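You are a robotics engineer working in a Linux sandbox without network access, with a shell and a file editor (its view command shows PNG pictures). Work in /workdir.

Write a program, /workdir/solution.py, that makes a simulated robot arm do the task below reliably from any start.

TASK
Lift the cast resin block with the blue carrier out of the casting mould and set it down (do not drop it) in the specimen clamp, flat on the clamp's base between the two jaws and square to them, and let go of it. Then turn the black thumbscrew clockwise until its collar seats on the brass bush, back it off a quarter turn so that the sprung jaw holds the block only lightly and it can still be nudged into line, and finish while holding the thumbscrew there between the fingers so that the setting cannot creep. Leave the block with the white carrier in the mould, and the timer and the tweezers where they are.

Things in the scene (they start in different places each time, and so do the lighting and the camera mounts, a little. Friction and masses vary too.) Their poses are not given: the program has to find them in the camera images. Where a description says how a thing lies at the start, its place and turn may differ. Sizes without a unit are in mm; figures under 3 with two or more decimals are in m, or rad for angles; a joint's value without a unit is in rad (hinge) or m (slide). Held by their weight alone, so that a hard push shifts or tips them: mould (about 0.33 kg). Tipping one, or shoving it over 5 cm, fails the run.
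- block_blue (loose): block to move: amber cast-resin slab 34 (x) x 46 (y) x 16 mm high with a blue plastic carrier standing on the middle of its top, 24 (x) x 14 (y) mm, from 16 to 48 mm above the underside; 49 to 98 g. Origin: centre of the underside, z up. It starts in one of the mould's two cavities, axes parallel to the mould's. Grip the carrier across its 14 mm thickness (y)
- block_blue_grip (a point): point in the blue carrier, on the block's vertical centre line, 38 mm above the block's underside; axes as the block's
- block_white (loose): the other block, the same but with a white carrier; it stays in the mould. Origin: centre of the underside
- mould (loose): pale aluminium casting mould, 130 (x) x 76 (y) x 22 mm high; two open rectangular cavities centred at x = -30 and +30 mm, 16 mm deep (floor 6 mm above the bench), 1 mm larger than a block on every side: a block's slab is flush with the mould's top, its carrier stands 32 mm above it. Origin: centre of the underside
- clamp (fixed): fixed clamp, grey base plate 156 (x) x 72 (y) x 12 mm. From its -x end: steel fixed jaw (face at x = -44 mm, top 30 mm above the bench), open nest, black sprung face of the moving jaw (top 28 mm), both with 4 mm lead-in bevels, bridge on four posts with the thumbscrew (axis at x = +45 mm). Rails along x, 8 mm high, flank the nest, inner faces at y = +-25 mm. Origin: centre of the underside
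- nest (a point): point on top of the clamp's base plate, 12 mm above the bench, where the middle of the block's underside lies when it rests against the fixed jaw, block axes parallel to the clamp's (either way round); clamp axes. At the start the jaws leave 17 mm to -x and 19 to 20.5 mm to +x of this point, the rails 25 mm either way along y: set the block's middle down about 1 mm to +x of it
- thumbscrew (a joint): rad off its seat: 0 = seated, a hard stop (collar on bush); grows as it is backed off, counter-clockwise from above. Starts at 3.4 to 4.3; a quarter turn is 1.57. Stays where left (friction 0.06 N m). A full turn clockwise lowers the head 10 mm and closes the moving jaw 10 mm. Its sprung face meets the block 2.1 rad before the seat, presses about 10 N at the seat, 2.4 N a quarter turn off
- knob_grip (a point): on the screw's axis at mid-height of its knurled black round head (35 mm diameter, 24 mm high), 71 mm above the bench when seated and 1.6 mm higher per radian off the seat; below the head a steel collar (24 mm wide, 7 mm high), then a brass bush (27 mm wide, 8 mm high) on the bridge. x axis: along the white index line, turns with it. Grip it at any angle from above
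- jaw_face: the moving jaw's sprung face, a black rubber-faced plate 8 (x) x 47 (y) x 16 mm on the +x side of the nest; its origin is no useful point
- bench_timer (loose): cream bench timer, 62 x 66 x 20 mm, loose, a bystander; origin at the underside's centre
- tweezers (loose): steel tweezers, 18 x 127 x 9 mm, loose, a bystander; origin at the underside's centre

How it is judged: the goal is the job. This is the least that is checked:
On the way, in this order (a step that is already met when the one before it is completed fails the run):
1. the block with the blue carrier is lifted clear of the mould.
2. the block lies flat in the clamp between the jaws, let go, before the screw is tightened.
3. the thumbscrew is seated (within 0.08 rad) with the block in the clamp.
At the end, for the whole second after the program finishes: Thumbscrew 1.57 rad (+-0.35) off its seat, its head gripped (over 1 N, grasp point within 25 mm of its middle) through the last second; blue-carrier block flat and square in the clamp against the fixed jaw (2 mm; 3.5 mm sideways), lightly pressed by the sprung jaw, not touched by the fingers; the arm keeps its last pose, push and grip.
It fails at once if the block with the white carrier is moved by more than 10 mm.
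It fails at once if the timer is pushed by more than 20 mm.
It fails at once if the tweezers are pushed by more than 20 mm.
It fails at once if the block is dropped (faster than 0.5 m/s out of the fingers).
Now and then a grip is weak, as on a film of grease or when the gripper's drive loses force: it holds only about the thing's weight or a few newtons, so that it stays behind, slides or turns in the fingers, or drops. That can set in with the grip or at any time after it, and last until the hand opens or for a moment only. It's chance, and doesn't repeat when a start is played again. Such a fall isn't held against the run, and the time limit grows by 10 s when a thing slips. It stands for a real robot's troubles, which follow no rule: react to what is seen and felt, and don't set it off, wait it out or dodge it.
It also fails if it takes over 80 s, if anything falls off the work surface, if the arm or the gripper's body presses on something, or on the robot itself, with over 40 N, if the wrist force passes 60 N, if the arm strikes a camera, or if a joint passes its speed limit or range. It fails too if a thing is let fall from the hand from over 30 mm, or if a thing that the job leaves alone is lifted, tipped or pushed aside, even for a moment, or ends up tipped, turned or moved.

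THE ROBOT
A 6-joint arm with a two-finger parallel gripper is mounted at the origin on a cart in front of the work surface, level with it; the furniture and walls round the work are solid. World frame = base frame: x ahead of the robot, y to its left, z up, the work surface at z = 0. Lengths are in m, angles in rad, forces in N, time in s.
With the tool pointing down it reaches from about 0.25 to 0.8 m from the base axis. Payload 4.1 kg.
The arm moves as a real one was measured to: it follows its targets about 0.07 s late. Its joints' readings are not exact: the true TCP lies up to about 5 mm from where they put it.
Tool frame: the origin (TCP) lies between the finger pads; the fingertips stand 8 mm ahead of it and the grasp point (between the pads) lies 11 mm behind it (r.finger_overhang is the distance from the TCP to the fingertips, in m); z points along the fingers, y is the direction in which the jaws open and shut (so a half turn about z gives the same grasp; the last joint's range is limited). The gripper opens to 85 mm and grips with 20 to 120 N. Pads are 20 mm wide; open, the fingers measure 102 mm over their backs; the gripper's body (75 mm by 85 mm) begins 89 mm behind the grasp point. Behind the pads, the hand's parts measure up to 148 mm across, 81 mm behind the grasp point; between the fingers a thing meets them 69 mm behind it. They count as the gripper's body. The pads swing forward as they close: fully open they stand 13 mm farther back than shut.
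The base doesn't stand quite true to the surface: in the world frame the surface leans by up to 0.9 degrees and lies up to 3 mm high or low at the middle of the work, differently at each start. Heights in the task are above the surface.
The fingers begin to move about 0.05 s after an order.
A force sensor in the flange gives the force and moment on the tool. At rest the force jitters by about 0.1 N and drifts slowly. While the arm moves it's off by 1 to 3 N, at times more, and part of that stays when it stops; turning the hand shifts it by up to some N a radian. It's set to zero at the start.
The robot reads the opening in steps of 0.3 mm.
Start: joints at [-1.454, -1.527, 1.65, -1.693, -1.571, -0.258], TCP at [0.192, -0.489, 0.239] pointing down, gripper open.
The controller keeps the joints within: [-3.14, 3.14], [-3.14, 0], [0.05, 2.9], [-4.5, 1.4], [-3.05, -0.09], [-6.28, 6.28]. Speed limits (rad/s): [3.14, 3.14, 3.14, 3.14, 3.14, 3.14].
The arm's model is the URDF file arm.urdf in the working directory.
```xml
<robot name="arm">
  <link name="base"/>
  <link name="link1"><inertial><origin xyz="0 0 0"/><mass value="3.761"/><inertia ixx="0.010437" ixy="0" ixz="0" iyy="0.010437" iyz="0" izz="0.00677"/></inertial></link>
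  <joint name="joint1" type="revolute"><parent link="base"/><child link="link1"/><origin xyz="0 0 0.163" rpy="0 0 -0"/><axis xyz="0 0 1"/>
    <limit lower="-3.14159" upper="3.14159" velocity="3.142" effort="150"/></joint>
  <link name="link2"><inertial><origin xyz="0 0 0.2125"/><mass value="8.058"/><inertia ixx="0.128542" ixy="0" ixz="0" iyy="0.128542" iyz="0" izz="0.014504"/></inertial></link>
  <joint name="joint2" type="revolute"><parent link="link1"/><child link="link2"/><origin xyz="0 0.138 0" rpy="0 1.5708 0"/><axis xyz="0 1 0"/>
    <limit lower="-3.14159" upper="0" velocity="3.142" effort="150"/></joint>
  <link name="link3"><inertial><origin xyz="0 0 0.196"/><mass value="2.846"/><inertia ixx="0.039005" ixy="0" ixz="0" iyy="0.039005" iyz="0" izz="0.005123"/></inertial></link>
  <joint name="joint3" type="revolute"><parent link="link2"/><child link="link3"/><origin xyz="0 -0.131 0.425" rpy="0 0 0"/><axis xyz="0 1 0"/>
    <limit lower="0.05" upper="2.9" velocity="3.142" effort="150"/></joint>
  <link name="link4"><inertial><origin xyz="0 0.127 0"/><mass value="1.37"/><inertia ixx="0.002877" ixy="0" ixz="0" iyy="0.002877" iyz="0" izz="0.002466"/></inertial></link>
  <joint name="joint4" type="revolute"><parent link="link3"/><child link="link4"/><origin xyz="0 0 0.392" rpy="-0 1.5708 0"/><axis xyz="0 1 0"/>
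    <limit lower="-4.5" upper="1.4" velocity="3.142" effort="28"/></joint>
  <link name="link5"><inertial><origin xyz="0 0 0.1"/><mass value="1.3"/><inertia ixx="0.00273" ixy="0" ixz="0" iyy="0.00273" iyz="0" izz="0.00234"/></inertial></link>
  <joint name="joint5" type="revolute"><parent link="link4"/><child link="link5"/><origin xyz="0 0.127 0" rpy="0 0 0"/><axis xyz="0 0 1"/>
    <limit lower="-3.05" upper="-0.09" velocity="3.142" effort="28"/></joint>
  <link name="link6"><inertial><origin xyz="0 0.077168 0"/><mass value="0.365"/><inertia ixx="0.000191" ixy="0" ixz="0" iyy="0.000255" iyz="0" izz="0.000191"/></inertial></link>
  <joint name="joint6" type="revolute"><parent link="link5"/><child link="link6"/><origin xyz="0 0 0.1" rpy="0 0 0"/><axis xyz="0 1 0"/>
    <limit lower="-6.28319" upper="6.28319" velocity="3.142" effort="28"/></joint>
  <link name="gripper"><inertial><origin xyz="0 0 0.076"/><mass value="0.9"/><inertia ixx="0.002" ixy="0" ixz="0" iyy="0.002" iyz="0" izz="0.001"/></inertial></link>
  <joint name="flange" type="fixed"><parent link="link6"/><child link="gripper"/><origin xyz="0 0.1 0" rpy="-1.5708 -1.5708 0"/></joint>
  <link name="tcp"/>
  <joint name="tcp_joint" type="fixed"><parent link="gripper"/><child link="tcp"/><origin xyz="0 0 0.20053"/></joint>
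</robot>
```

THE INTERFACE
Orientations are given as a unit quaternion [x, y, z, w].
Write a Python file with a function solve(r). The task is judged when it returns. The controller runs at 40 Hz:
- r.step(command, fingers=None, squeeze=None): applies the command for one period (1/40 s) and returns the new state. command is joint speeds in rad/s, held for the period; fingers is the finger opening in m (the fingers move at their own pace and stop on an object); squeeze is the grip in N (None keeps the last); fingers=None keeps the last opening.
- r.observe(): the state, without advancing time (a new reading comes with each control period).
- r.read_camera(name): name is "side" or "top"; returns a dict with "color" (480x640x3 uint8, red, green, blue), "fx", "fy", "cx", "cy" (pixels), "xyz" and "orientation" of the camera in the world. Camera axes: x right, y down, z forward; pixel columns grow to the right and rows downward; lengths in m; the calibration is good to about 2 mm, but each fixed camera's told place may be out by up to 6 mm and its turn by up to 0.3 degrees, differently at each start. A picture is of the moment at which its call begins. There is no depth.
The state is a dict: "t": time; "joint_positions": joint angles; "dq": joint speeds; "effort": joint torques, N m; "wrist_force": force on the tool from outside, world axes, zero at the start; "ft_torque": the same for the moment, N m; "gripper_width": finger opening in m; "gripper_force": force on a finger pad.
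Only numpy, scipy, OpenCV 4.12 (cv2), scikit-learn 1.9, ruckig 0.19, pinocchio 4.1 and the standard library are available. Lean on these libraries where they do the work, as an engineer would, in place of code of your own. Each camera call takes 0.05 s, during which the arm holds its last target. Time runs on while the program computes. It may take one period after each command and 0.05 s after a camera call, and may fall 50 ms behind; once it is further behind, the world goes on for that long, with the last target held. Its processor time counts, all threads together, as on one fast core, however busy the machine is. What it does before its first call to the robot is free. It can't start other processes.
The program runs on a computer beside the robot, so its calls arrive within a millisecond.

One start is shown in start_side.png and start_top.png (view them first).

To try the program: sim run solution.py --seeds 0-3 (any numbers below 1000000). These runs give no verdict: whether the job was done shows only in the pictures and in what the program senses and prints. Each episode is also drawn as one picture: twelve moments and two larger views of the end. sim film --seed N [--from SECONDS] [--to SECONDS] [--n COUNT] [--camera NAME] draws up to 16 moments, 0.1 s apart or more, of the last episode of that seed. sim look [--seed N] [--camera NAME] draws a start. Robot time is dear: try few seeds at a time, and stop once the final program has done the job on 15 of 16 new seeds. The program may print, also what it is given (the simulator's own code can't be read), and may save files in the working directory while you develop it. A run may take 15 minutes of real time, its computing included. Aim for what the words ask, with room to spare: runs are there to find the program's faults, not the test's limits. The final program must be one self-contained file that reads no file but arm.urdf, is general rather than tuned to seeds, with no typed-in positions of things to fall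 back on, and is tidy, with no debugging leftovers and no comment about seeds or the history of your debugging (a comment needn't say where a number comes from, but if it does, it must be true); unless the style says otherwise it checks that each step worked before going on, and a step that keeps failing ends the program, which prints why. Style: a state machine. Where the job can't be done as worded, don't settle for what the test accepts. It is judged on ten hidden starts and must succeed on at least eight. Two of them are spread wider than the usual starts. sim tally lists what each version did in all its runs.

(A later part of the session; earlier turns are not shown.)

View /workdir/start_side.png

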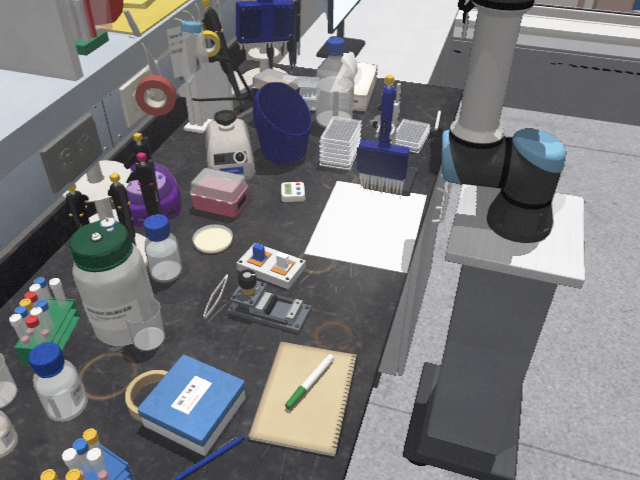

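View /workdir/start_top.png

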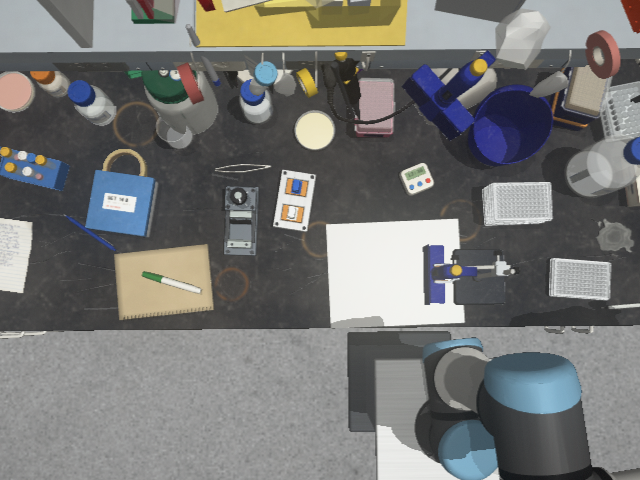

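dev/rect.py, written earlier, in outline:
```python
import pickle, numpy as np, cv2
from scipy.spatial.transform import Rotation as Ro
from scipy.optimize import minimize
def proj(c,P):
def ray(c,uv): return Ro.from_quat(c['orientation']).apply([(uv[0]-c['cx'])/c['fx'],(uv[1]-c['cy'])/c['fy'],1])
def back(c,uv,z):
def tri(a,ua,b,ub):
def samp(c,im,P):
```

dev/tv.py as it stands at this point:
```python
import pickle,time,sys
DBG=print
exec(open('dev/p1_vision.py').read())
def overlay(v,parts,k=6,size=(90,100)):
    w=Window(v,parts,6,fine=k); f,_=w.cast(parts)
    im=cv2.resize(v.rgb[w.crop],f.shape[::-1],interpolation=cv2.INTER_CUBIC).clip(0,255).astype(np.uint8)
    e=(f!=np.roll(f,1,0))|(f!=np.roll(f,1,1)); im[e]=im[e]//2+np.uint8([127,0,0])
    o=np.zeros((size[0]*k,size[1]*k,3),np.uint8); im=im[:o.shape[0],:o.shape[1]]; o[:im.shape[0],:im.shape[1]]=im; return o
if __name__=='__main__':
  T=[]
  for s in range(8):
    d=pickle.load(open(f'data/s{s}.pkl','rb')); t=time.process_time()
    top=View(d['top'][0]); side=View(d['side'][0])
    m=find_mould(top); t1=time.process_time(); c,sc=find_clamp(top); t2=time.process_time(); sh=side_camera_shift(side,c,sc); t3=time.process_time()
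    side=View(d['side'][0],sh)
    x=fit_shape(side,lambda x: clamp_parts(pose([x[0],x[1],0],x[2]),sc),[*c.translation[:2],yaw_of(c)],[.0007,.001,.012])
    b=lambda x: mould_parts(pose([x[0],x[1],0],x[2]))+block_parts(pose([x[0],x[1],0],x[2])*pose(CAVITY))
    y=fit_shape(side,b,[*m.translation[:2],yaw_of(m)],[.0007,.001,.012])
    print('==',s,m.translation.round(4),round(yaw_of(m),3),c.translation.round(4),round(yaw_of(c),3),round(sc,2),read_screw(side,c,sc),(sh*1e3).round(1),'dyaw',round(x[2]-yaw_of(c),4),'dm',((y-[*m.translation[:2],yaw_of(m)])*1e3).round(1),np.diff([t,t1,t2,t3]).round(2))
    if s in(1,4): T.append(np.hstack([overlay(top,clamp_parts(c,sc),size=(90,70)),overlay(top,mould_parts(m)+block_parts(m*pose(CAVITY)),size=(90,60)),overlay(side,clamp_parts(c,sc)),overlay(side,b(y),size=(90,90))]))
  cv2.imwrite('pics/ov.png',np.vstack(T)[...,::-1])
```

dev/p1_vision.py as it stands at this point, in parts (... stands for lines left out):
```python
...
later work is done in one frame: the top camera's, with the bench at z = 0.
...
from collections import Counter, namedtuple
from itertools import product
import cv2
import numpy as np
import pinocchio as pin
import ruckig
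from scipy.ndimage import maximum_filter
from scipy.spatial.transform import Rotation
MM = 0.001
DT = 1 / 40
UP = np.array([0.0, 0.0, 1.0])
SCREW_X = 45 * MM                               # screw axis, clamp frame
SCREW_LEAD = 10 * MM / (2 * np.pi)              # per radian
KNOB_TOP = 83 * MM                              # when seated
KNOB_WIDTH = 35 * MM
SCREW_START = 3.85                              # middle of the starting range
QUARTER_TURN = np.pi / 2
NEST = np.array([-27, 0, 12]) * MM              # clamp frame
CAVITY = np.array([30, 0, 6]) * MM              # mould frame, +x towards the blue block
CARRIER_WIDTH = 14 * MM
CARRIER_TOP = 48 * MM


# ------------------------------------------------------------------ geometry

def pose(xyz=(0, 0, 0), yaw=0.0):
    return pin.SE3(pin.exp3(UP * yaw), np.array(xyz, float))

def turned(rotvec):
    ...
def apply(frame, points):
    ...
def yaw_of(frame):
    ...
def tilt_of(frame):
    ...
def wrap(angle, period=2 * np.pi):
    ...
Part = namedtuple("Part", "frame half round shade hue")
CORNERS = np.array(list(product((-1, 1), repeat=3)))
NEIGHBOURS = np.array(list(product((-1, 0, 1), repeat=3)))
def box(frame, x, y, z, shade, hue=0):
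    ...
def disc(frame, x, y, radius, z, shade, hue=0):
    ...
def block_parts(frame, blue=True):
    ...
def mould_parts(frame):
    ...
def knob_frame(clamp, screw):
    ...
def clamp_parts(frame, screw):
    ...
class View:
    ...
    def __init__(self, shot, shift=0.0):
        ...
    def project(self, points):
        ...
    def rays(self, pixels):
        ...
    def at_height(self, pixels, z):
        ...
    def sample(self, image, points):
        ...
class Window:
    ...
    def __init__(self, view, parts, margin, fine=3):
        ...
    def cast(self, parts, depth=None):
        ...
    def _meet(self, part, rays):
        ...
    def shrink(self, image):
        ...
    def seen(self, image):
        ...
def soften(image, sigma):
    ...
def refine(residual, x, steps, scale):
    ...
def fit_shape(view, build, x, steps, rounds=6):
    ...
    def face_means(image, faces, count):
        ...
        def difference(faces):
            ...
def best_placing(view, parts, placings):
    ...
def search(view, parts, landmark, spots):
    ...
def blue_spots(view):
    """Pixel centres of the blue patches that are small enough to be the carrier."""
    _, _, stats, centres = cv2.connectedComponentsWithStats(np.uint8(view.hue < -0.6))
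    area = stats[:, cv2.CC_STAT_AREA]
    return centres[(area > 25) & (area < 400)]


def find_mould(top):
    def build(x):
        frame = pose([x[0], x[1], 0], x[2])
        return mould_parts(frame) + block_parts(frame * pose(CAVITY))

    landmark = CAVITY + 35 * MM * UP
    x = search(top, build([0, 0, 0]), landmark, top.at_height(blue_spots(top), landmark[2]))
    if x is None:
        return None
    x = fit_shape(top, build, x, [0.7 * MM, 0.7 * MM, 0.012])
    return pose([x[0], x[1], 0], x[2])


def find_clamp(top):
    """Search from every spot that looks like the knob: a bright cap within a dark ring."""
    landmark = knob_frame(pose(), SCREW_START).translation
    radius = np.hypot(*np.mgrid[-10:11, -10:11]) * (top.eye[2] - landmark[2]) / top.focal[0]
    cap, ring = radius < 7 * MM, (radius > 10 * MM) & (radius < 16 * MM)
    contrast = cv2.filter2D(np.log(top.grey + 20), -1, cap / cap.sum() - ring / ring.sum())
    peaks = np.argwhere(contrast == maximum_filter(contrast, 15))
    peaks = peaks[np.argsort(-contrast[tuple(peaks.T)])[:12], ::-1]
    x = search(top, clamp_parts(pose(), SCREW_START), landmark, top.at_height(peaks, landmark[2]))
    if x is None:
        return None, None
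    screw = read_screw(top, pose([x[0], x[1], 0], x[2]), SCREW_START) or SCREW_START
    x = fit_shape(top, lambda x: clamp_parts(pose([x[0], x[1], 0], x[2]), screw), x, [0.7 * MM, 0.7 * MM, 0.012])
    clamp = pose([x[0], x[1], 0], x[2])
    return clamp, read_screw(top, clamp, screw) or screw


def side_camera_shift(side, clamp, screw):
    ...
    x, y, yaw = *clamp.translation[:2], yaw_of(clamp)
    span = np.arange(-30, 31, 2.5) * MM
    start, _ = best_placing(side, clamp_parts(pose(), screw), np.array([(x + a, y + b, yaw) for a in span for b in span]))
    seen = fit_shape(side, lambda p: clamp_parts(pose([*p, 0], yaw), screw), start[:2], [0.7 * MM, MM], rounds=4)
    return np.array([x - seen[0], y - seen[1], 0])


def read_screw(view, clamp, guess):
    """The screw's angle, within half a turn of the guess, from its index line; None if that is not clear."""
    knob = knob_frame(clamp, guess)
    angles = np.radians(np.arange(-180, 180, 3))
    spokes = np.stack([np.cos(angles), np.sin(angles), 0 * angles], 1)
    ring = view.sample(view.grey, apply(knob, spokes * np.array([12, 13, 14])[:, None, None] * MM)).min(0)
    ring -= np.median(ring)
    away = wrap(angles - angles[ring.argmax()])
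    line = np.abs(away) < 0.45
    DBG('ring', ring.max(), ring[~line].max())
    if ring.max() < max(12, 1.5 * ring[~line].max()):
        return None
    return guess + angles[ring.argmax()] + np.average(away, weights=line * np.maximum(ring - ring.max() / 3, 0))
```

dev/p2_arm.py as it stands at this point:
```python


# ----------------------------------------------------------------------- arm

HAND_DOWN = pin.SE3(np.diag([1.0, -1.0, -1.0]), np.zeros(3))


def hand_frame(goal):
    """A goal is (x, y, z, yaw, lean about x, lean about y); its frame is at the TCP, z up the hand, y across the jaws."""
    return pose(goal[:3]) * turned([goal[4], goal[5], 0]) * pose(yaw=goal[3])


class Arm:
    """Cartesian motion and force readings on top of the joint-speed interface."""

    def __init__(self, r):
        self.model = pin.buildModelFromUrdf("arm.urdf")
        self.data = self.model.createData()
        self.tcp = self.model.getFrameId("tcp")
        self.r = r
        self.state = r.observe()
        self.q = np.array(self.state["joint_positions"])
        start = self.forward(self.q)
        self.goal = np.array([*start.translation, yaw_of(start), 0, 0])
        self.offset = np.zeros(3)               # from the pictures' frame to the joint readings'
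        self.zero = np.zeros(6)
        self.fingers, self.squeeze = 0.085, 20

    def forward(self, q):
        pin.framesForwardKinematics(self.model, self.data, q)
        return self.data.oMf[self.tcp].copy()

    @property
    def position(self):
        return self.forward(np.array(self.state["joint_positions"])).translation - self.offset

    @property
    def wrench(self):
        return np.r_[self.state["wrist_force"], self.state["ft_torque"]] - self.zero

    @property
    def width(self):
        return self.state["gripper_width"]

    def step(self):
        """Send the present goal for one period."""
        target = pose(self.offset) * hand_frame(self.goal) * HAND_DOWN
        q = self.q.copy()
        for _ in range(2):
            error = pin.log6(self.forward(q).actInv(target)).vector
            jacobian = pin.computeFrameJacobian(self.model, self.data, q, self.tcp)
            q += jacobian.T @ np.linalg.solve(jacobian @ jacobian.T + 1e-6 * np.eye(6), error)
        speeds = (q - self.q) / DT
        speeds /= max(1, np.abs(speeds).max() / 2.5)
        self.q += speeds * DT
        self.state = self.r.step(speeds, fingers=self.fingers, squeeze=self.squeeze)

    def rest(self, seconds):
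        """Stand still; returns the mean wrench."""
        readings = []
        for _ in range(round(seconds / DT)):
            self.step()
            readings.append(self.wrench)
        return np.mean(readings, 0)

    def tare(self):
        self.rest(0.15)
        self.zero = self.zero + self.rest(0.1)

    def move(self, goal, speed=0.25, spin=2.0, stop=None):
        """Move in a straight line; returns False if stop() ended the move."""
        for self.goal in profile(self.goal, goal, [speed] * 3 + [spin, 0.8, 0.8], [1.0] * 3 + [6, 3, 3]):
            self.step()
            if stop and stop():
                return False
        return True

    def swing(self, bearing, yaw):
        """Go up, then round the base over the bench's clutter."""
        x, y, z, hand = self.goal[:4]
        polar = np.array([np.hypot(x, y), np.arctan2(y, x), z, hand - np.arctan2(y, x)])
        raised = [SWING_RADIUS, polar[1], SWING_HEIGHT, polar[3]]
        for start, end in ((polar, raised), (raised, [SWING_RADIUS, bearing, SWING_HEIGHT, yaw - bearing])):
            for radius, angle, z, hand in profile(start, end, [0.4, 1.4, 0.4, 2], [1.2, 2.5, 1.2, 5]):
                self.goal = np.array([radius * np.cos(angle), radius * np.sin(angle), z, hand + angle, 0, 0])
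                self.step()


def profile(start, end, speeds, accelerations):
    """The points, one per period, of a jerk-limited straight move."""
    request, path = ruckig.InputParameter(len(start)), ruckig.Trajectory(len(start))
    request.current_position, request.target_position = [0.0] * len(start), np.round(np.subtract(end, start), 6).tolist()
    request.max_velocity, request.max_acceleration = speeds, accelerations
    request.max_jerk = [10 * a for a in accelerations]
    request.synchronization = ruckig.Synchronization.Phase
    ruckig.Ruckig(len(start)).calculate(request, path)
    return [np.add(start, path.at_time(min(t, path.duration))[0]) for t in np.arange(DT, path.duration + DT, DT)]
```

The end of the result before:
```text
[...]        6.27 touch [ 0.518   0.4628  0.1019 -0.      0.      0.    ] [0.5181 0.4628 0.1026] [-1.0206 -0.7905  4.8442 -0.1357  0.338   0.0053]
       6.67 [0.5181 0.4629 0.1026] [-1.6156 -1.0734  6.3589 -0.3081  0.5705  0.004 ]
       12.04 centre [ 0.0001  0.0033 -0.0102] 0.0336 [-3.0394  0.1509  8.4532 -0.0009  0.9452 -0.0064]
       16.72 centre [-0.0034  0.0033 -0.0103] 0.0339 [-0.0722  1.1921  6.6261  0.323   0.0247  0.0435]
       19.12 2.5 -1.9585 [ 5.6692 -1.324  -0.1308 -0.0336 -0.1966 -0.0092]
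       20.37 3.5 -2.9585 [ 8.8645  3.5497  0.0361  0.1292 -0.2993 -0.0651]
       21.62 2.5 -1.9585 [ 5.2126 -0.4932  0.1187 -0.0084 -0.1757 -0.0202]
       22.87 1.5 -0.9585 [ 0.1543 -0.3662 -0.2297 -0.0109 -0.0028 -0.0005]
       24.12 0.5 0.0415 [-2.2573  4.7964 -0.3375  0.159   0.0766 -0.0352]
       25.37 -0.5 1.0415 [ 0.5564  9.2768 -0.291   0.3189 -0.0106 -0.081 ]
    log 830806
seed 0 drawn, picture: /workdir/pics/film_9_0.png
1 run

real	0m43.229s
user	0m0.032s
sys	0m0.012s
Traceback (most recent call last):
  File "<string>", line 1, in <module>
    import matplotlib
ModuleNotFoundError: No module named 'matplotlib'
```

```bash
cd /workdir; cat > dev/plot.py <<'E'
import pickle,sys,numpy as np,cv2
L=pickle.load(open(f'data/log_{sys.argv[1]}.pkl','rb')); t0,t1=map(float,sys.argv[2:4])
S=[s for s in L['s'] if t0<=s['t']<=t1]; t=np.array([s['t'] for s in S]); g=lambda k:np.array([s[k] for s in S],float)
W=np.c_[g('wrist_force'),g('ft_torque')]-g('zero')
rows=[('F',W[:,:3]),('Mxy',W[:,3:5]),('Mz',W[:,5:]),('width/cmd',np.c_[g('gripper_width'),g('fingers')]*1e3),('gforce',np.c_[g('gripper_force'),g('squeeze')]),('xy',(g('pos')[:,:2]-g('pos')[-1,:2])*1e3),('z',np.c_[g('pos')[:,2],g('goal')[:,2]]*1e3),('yaw',g('goal')[:,3:4])]
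im=np.full((135*len(rows),1600,3),255,np.uint8); X=lambda t:70+(t-t0)/(t1-t0)*1520
for i,(n,d) in enumerate(rows):
    lo,hi=d.min(),d.max()+1e-6; Y=lambda v:i*135+128-(v-lo)/(hi-lo)*120
    for k in np.arange(np.ceil(t0),t1): cv2.line(im,(int(X(k)),i*135),(int(X(k)),i*135+135),(230,)*3); i or cv2.putText(im,'%d'%k,(int(X(k)),10),0,.4,0)
    cv2.line(im,(0,i*135),(1600,i*135),0)
    if lo<0<hi: cv2.line(im,(70,int(Y(0))),(1600,int(Y(0))),(190,)*3)
    for j in range(d.shape[1]): cv2.polylines(im,[np.c_[X(t),Y(d[:,j])].astype(np.int32)],False,[(0,0,220),(0,160,0),(220,0,0)][j],1,cv2.LINE_AA)
    for s,y in(('%.4g'%hi,14),(n,70),('%.4g'%lo,130)): cv2.putText(im,s,(2,i*135+y),0,.45,0)
cv2.imwrite('pics/plot.png',im)
E
python3 dev/plot.py 830806 4 21
cat > dev/cams.py <<'E'
import pickle,sys,numpy as np,cv2
sys.path.insert(0,'dev'); from rect import proj
L=pickle.load(open(f'data/log_{sys.argv[1]}.pkl','rb')); T=[]; t0=float(sys.argv[2]) if len(sys.argv)>2 else 1
for t,n,c in L['cam']:
    if t<t0: continue
    s=min(L['s'],key=lambda s:abs(s['t']-t)); p=s['pos'] if s['pos'][2]<.13 else [.46,.36,.02]
    u,v=proj(c,p).astype(int); h=62 if s['pos'][2]<.13 else 100
    im=cv2.resize(cv2.getRectSubPix(c['color'],(2*h,2*h),(int(u),int(v))),(496,496),interpolation=cv2.INTER_CUBIC); cv2.putText(im,'%.1f'%t,(5,20),0,.7,(255,0,0),2); T.append(im)
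T=T[:12]
while len(T)%4: T.append(T[0]*0)
cv2.imwrite('pics/cams.png',np.vstack([np.hstack(T[i:i+4]) for i in range(0,len(T),4)])[...,::-1])
E
python3 dev/cams.py 830806
```

View /workdir/pics/plot.png

View /workdir/pics/cams.png

View /workdir/pics/film_9_0.png

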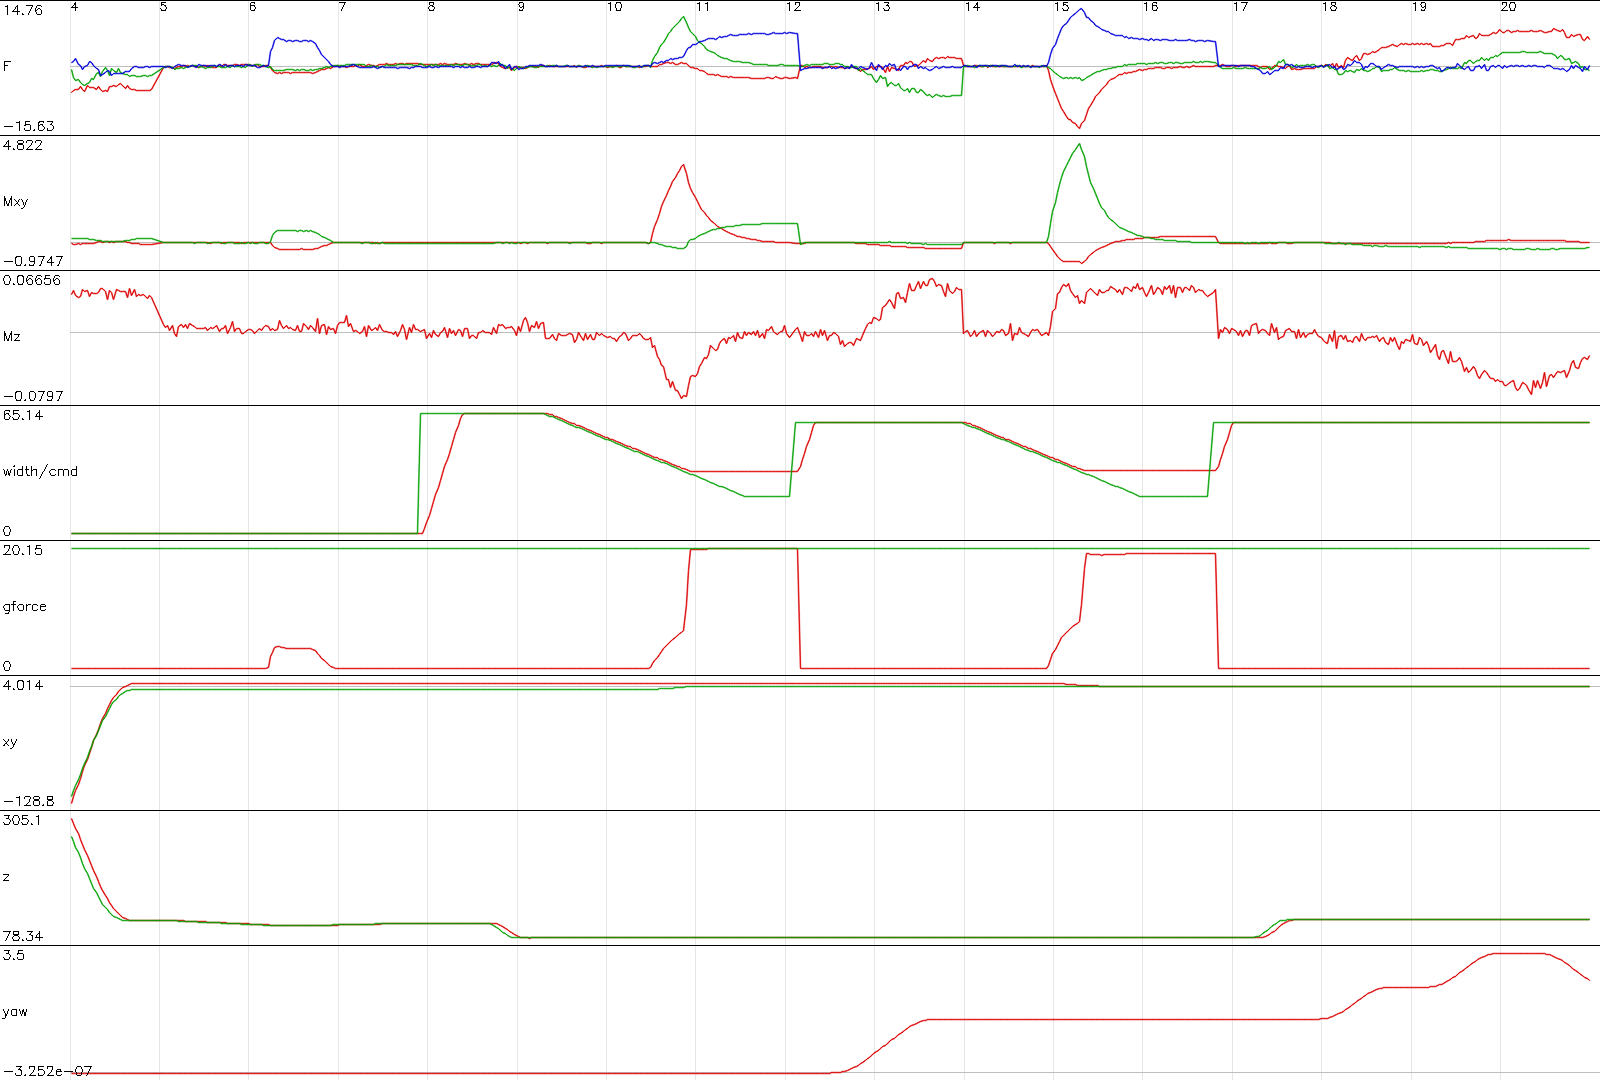

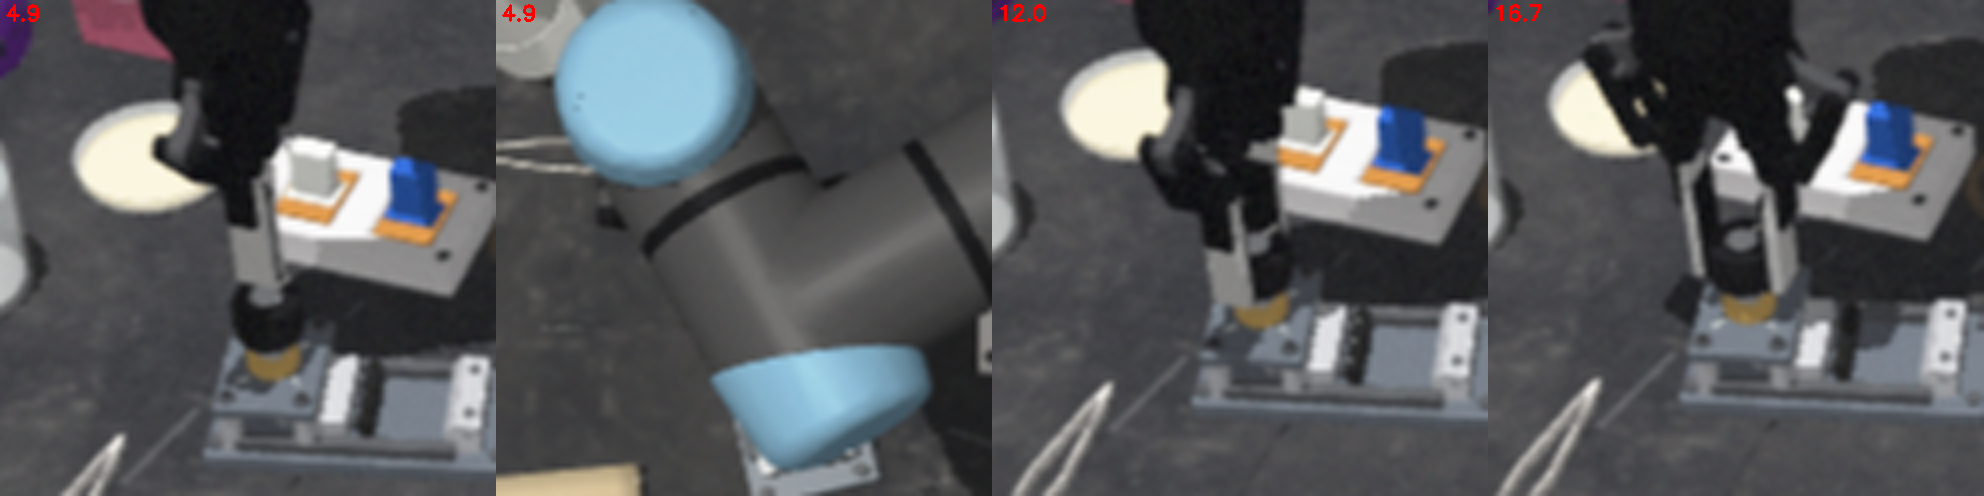

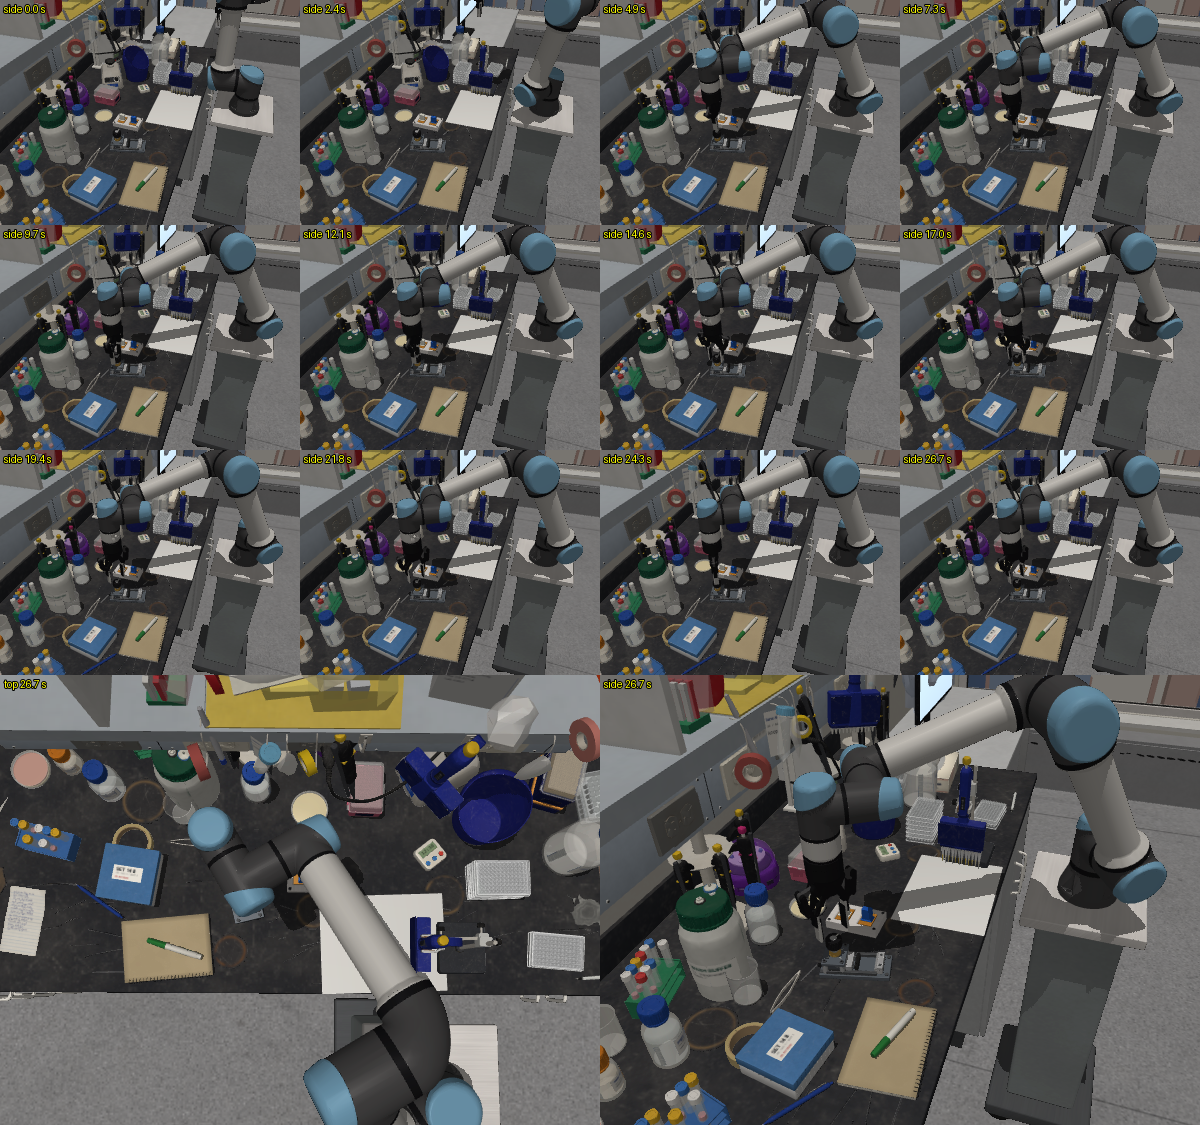

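```bash
cd /workdir; python3 - <<'E'
s=open('dev/p1_vision.py').read()
a=s.index('def read_screw')
s=s[:a]+'''def read_screw(view, clamp):
    """The screw's angle off its seat, from its index line; None if the line does not stand out."""
    angles = np.radians(np.arange(-60, 300, 3))
    spokes = np.stack([np.cos(angles), np.sin(angles), 0 * angles], 1)

    def rings(screw, radii):
        head = pose(knob_frame(clamp, screw).translation, yaw_of(clamp))
        return view.sample(view.grey, apply(head, spokes * np.reshape(radii, (-1, 1, 1)) * MM))

    rough = max(np.arange(-0.5, 5, 0.25), key=lambda s: rings(s, (5, 7)).mean() - rings(s, (9, 11)).mean())
    ring = rings(rough, (12, 13, 14)).min(0)
    ring -= np.median(ring)
    away = wrap(angles - angles[ring.argmax()])
    line = np.abs(away) < 0.5
    DBG('ring', rough, ring.max(), ring[~line].max())
    if ring.max() < max(10, 1.5 * ring[~line].max()):
        return None
    return angles[ring.argmax()] + np.average(away, weights=line * np.maximum(ring - ring.max() / 3, 0))


class BlockFit:
    """Matches poses of the blue-carrier block to the amber and blue seen near a place.

    The scenery hides the block where it stands in front; pixels of the hand are left out.
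    """

    def __init__(self, views, place, margin, scenery, hand=()):
        self.panes = []
        for view in views:
            window = Window(view, block_parts(place), margin)
            faces, depth = window.cast(scenery)
            hand_faces, _ = window.cast(hand, window.cast(block_parts(place), depth)[1])
            usable = window.shrink(hand_faces >= 0) < 0.15
            self.panes.append((window, self._hues(scenery, faces), depth, usable, window.seen(view.hue)))

    @staticmethod
    def _hues(parts, faces):
        return np.float32([part.hue for part in parts] + [0])[faces // 3]

    def residual(self, frame):
        parts, errors = [] if frame is None else block_parts(frame), []
        for window, behind, depth, usable, seen in self.panes:
            faces, _ = window.cast(parts, depth)
            errors.append((seen - window.shrink(np.where(faces < 0, behind, self._hues(parts, faces))))[usable])
        return np.concatenate(errors)

    def cost(self, frame):
        return np.sum(self.residual(frame) ** 2)

    def match(self, frame):
        """About 1 if the block is seen in this pose, about 0 if nothing is seen there."""
        seen = self.residual(None)
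        drawn = seen - self.residual(frame)
        return seen @ drawn / (drawn @ drawn + 5)

    def fit(self, frame, free=range(6), rounds=6):
        """Refine a pose along some of its own axes: 0 to 2 are shifts, 3 to 5 turns."""
        basis = np.eye(6)[list(free)]
        middle = pose(15 * MM * UP)

        def placed(x):
            return frame * middle * pose((x @ basis)[:3]) * turned((x @ basis)[3:]) * middle.inverse()

        x = np.zeros(len(basis))
        for _ in range(rounds):
            x = refine(lambda x: self.residual(placed(x)), x, basis @ np.repeat([MM, 0.05], 3), scale=0.5)
        return placed(x)


def find_block(top, side, scenery, near):
    """The blue-carrier block's pose, standing or lying, around a point; None if it is not seen."""
    spots = blue_spots(top)
    distances = np.linalg.norm((top.at_height(spots, 0.03) - near)[:, :2], axis=1)
    if not np.any(distances < 0.2):
        return None
    spot = spots[distances.argmin()]
    matcher = BlockFit([top, side], pose(top.at_height(spot, 0.01)), 18, scenery)
    attitudes = [pose(yaw=yaw) * turned(tip) for yaw in np.radians(np.arange(0, 360, 30))
                 for tip in ([0, 0, 0.13], [0.6, 0, 0], [0, 0.6, 0], [2.0, 0, 0], [0, 1.7, 0])]
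    guesses = [min((pose(top.at_height(spot, z)) * attitude * pose(-34 * MM * UP)
                    for z in np.arange(0.01, 0.07, 0.012)), key=matcher.cost) for attitude in attitudes]
    block = min((matcher.fit(guess, rounds=4) for guess in sorted(guesses, key=matcher.cost)[:6]), key=matcher.cost)
    block = matcher.fit(block)
    DBG('found', block.translation, yaw_of(block), block.rotation[2], matcher.cost(block), matcher.match(block))
    return block if matcher.match(block) > 0.6 else None
'''
s=s.replace("x[2]), SCREW_START) or SCREW_START","x[2])) or SCREW_START").replace("read_screw(top, clamp, screw) or","read_screw(top, clamp) or")
s=s.replace('''def find_mould(top):
    def build(x):
        frame = pose([x[0], x[1], 0], x[2])''','''def find_mould(top, side):
    """Its place and turn come from the top view, its height on the leaning bench from the side view."""
    def build(x, z=0):
        frame = pose([x[0], x[1], z], x[2])''').replace('''0.012])
    return pose([x[0], x[1], 0], x[2])''','''0.012])
    z, = fit_shape(side, lambda z: build(x, z[0]), [0], [0.7 * MM], rounds=3)
    return pose([x[0], x[1], z], x[2])''')
s=s.replace('''CARRIER_TOP = 48 * MM
''','''JAW_HEIGHT = 18 * MM                            # above the nest
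RAIL_HEIGHT = 8 * MM

SWING_RADIUS, SWING_HEIGHT = 0.41, 0.42         # of the hand's way round the base
HOVER_HEIGHT = 0.112                            # TCP, with the fingertips above the knob
CARRY_HEIGHT = 0.062                            # block's underside
GRIP_HEIGHT = 30 * MM                           # TCP above the block's underside
KNOB_GRIP_DEPTH = 16 * MM                       # TCP below the knob's top
SENSOR_LEVER = 0.31                             # measured: moment per newton of side force on the pads
YIELD_RATE = 0.0007                             # m/s per newton when giving way
SEAT_TORQUE = 0.25                              # N m
SQUEEZE = 45
''')
open('dev/p1_vision.py','w').write(s)

s=open('dev/p2_arm.py').read()
a=s.index('    def move(self'); b=s.index('    def swing')
s=s[:a]+'''    def move(self, goal, speed=0.3, spin=2.2, give=(0, 0, 0), stop=None):
        """Move in a straight line, giving way along the world axes marked in give; False if stop() ended it."""
        given = np.zeros(6)
        for point in profile(self.goal, goal, [speed] * 3 + [spin, 0.8, 0.8], [1.0] * 3 + [6, 3, 3]):
            given[:3] += self._yielding() * give
            self.goal = point + given
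            self.step()
            if stop and stop():
                return False
        return True

    def move_to_height(self, z, **options):
        return self.move([*self.goal[:2], z, *self.goal[3:]], **options)

    def _yielding(self):
        return np.clip(self.push * YIELD_RATE, -0.015, 0.015) * DT

    def ease(self, force):
        """Let a downward contact relax to the given force."""
        for _ in range(12):
            self.goal[:3] += self._yielding() - force * YIELD_RATE * DT * UP
            self.step()

    def open(self, width):
        self.fingers = width
        for _ in range(40):
            self.step()
            if abs(self.width - width) < 2 * MM:
                break

    def close_on(self, width, squeeze):
        """Close gently, letting the thing draw the hand onto its middle; True if it is as wide as expected."""
        self.tare()
        self.squeeze = 20
        across = hand_frame(self.goal).rotation[:, 1]
        calm = 0
        for _ in range(round(4 / DT)):
            side_force = abs(self.push @ across)
            if side_force < 4:
                self.fingers = max(0, self.fingers - 0.05 * DT)
            self.goal[:3] += across * (self._yielding() @ across) + UP * self._yielding() / 2
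            self.step()
            shut = self.fingers < max(width - 6 * MM, MM)
            if shut:
                self.fingers, self.squeeze = 0, squeeze
            calm = calm + 1 if shut and side_force < 0.8 else 0
            if calm == 6:
                break
        DBG('closed', self.width, self.state['gripper_force'], self.push, self.position)
        return abs(self.width - width) < 4 * MM and self.gripping

'''+s[b:]
s=s.replace('''    @property
    def width''','''    @property
    def push(self):
        """Force on the pads. Its level part comes from the moment, which turning the hand disturbs far less."""
        wrench = self.wrench
        if self.goal[4:] @ self.goal[4:] > 0.02:
            return wrench[:3]
        return np.array([-wrench[4] / SENSOR_LEVER, wrench[3] / SENSOR_LEVER, wrench[2]])

    @property
    def gripping(self):
        return self.width > 6 * MM and self.state["gripper_force"] > 0.4 * self.squeeze

    @property
    def width''')
open('dev/p2_arm.py','w').write(s)
E
cat > dev/p3_job.py <<'E'


# ----------------------------------------------------------------------- job

def finger_parts(hand, width):
    parts = []
    for s in (-1, 1):
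        inner = width / 2 / MM
        parts += [box(hand, (-12, 12), (s * inner, s * (inner + 9)), (-9, 32), 0.5),
                  box(hand, (-15, 15), (s * inner, s * (inner + 22)), (32, 70), 0.1)]
    return parts


class Job:
    def __init__(self, r):
        self.r, self.arm = r, Arm(r)

    def side(self):
        return View(self.r.read_camera("side"), self.side_shift)

    def scenery(self):
        return clamp_parts(self.clamp, self.screw) + mould_parts(self.mould)

    def inhand(self):
        arm=self.arm; arm.rest(.15)
        hand=hand_frame(arm.goal); exp=hand*pose(-GRIP_HEIGHT*UP)
        m=BlockFit([self.side()],exp,10,self.scenery(),finger_parts(hand,arm.width)); b=m.fit(exp,(0,2,4),4)
        d=exp.actInv(b); DBG('inhand',d.translation*1e3,pin.log3(d.rotation),m.match(b),arm.wrench)

    def run(self):
        arm, r = self.arm, self.r
        top, shot = View(r.read_camera("top")), r.read_camera("side")
        self.clamp, self.screw = find_clamp(top)
        self.side_shift = side_camera_shift(View(shot), self.clamp, self.screw)
        self.mould = find_mould(top, View(shot, self.side_shift))
        block = self.mould * pose(CAVITY)
        knob = knob_frame(self.clamp, self.screw).translation
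        yaw = wrap(yaw_of(self.clamp), np.pi)
        DBG(knob, yaw, self.screw, block.translation)
        arm.fingers = 0
        arm.swing(np.arctan2(knob[1], knob[0]), yaw + QUARTER_TURN)
        touch = knob[2] + r.finger_overhang
        arm.move([*knob[:2], touch + 15 * MM, yaw + QUARTER_TURN, 0, 0], 0.4)
        arm.tare()
        arm.move_to_height(touch - 15 * MM, speed=0.015, stop=lambda: arm.push[2] > 3)
        arm.ease(2)
        dz = arm.position[2] - touch
        arm.offset[2] += dz; arm.goal[2] -= dz
        arm.move_to_height(touch + 3 * MM)
        for turn in (QUARTER_TURN, 0):
            arm.open(0.075)
            arm.move([*arm.goal[:2], knob[2] - KNOB_GRIP_DEPTH, yaw + turn, 0, 0])
            arm.close_on(KNOB_WIDTH, 20)
        d = (arm.position - knob) * [1, 1, 0]
        arm.offset += d; arm.goal[:3] -= d
        DBG('offset', arm.offset)
        arm.open(0.05)
        arm.move_to_height(HOVER_HEIGHT)
        arm.fingers = 0.034
        arm.move([*block.translation[:2], HOVER_HEIGHT, wrap(yaw_of(block), np.pi), 0, 0])
        arm.tare()
        DBG(arm.move_to_height(block.translation[2] + GRIP_HEIGHT, speed=0.08, stop=lambda: arm.push[2] > 6))
        arm.close_on(CARRIER_WIDTH, SQUEEZE)
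        DBG('centred by', arm.position - block.translation)
        self.inhand()
        arm.move_to_height(arm.goal[2] + 18 * MM, speed=0.05, give=(1, 1, 0))
        arm.move_to_height(CARRY_HEIGHT + GRIP_HEIGHT, speed=0.15)
        self.inhand()
        nest = apply(self.clamp, NEST + [1.3 * MM, 0, 0])
        via = apply(self.clamp, NEST + [0, -0.05, 0])
        arm.move([*via[:2], arm.goal[2], yaw, 0, 0])
        arm.move([*nest[:2], arm.goal[2], yaw, 0, 0])
        floor = nest[2] + GRIP_HEIGHT
        arm.move_to_height(floor + JAW_HEIGHT + 6 * MM)
        self.inhand()
        arm.tare()
        arm.move_to_height(floor - 5 * MM, speed=0.015, give=(1, 1, 0), stop=lambda: arm.push[2] > 5)
        arm.ease(2)
        DBG('down', (arm.position - [*nest[:2], floor]) * 1e3, arm.push)
        self.inhand()
        arm.open(0.034)
        arm.move_to_height(HOVER_HEIGHT)
        sight = View(shot).eye - knob
        clear = np.arctan2(sight[1], sight[0]) - np.pi
        arm.fingers = 0.055
        arm.move([*knob[:2], HOVER_HEIGHT, clear + self.screw - QUARTER_TURN, 0, 0])
        exp=self.clamp*pose(NEST); m=BlockFit([self.side()],exp,10,self.scenery()); b=m.fit(exp,(0,1,3,4,5),4)
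        d=exp.actInv(b); DBG('nested',d.translation*1e3,pin.log3(d.rotation),m.match(b))
        arm.move_to_height(knob[2] - KNOB_GRIP_DEPTH)
        arm.close_on(KNOB_WIDTH, SQUEEZE)
        y0 = arm.goal[3]
        def turn(angle, spin, stop=None):
            return arm.move(arm.goal + [0, 0, angle * SCREW_LEAD, angle, 0, 0], spin=spin, give=(1, 1, 0.5), stop=stop)
        seated = lambda: arm.wrench[5] > SEAT_TORQUE
        turn(0.3 - self.screw, 1.5, seated) and turn(-0.8, 0.35, seated)
        arm.rest(0.2)
        DBG('seat', y0 - arm.goal[3], arm.wrench, read_screw(self.side(), self.clamp))
        turn(QUARTER_TURN, 1.2)
        arm.rest(0.2)
        DBG('end', arm.wrench, read_screw(self.side(), self.clamp), arm.position - knob)


def solve(r):
    Job(r).run()
E
cat dev/p1_vision.py dev/p2_arm.py dev/p3_job.py dev/wrap.py > dev/run.py; time sim run dev/run.py --seeds 3-4
```

```text
seed 3: ran (34.43 s, 0.82 s of it while the program computed)
  peaks (forces smoothed over 0.04 s; joint_speed as a share of its limit): {'wrist_N': 11.44, 'joint_speed': 0.71}
  printed:
       0.00 search [0.28 0.28 0.77]
       0.00 ring 3.25 129.9266 13.8589
       0.00 ring 4.75 127.7129 12.4531
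       0.00 search [0.27 0.27 0.81]
       0.00 [0.5097 0.4349 0.0891] 0.1765 3.8575 [0.4682 0.3101 0.0072]
       10.20 closed 0.0336 20.395 [ 0.6697 -0.4411  1.3739] [0.5125 0.4352 0.0741]
       14.93 closed 0.0336 20.2144 [-0.0419  0.4316  0.7851] [0.5109 0.4439 0.0759]
       14.93 offset [0.0012 0.009  0.0006]
       17.80 True
       18.70 closed 0.0112 46.3215 [0.2355 0.0778 1.7525] [0.4684 0.3102 0.0375]
       18.70 centred by [0.0002 0.0001 0.0303]
       18.85 inhand [ 0.3607  0.     -0.0953] [ 0.     -0.0146 -0.    ] 0.9799 [ 0.4638 -0.122   1.4568  0.0377 -0.1323 -0.0001]
       20.07 inhand [1.3549 0.     1.101 ] [ 0.     -0.0965 -0.    ] 0.7745 [-0.5157  0.5332 -1.0314  0.0037  0.0067  0.0031]
       21.93 inhand [ 0.9465 -0.     -5.7553] [ 0.     -0.0463 -0.    ] 0.8113 [-0.3556 -0.1012 -0.3101 -0.0003 -0.0019  0.0011]
       23.62 down [0.1513 0.1135 8.9327] [0.379  0.367  2.5382]
       23.77 inhand [ 2.017   0.     -5.5795] [ 0.    -0.081 -0.   ] 0.8189 [ 0.2135 -0.1199  2.7648  0.0996 -0.0945 -0.0029]
       25.62 nested [ 1.5591 -1.4282  0.0216] [-0.0441 -0.0306 -0.0072] 0.8162
       27.18 closed 0.0322 45.3888 [ 0.0115 -1.0404  2.3401] [0.5099 0.4349 0.0737]
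       31.20 ring 4.75 53.0736 50.4733
       31.20 seat 3.9158 [ 0.4694 -0.6619  0.5583 -0.1952  0.1321  0.714 ] None
       33.08 ring 2.5 75.6403 6.8994
       33.08 end [-0.1144  0.4173  0.0305  0.1676  0.0978 -0.0701] 1.56 [ 0.0009  0.0005 -0.0192]
    log 624551
seed 4: ran (34.82 s, 0.74 s of it while the program computed)
  peaks (forces smoothed over 0.04 s; joint_speed as a share of its limit): {'wrist_N': 13.58, 'joint_speed': 0.73}
  printed:
       0.00 search [0.28 0.3  0.8 ]
       0.00 ring 4.75 132.7539 5.6149
       0.00 ring 4.75 132.6875 5.901
       0.00 search [0.26 0.41 0.83]
       0.00 [0.4521 0.3156 0.0896] -0.2452 4.155 [0.5688 0.1761 0.0045]
       10.72 closed 0.0336 19.932 [ 0.3376 -0.8912  0.749 ] [0.4595 0.3135 0.076 ]
       14.57 closed 0.0336 20.0401 [-0.1322  0.5413  0.686 ] [0.4604 0.3178 0.0749]
       14.57 offset [0.0084 0.0022 0.0039]
       17.52 True
       18.42 closed 0.0115 47.0736 [0.3682 0.0561 1.7668] [0.569  0.1761 0.0347]
       18.42 centred by [0.0002 0.     0.0302]
       18.57 inhand [ 2.9877  0.     -0.5692] [0.     0.0038 0.    ] 0.8983 [ 0.9082 -0.4089  1.5125  0.0328 -0.158   0.002 ]
       19.82 inhand [3.7624 0.     0.6899] [ 0.     -0.0493 -0.    ] 0.6808 [-0.5871 -0.1921 -0.9445 -0.0067  0.0172  0.0008]
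       22.12 inhand [ 4.4307 -0.      4.5648] [ 0.     -0.1712 -0.    ] 0.6818 [-0.3463  0.0772 -0.6665  0.009   0.012  -0.0098]
       23.62 down [-0.3013  0.0158 10.9451] [-0.7361  0.1269  0.0782]
       23.77 inhand [3.6095 0.     4.8504] [ 0.     -0.1434 -0.    ] 0.6812 [-1.2145 -0.3984  0.4169  0.044   0.235   0.0167]
       25.84 nested [ 1.7567 -2.2016  0.0278] [-0.0474 -0.0382  0.0417] 0.7105
       27.44 closed 0.0322 45.1361 [ 0.6488 -0.1407  1.5987] [0.4521 0.3157 0.0741]
       31.59 ring 4.75 57.3962 35.5199
       31.59 seat 4.187 [-3.4802  0.8066  0.481  -0.1175  0.0013  0.7712] 0.4247
       33.47 ring 1.75 62.2614 9.9089
       33.47 end [-3.8241 -1.4134 -0.0953 -0.0439 -0.0159 -0.1276] 1.5289 [-0.     -0.0002 -0.0196]
    log 972230
seed 3 drawn, picture: /workdir/pics/film_11_3.png
seed 4 drawn, picture: /workdir/pics/film_11_4.png
2 run

real	1m3.972s
user	0m0.025s
sys	0m0.004s
```

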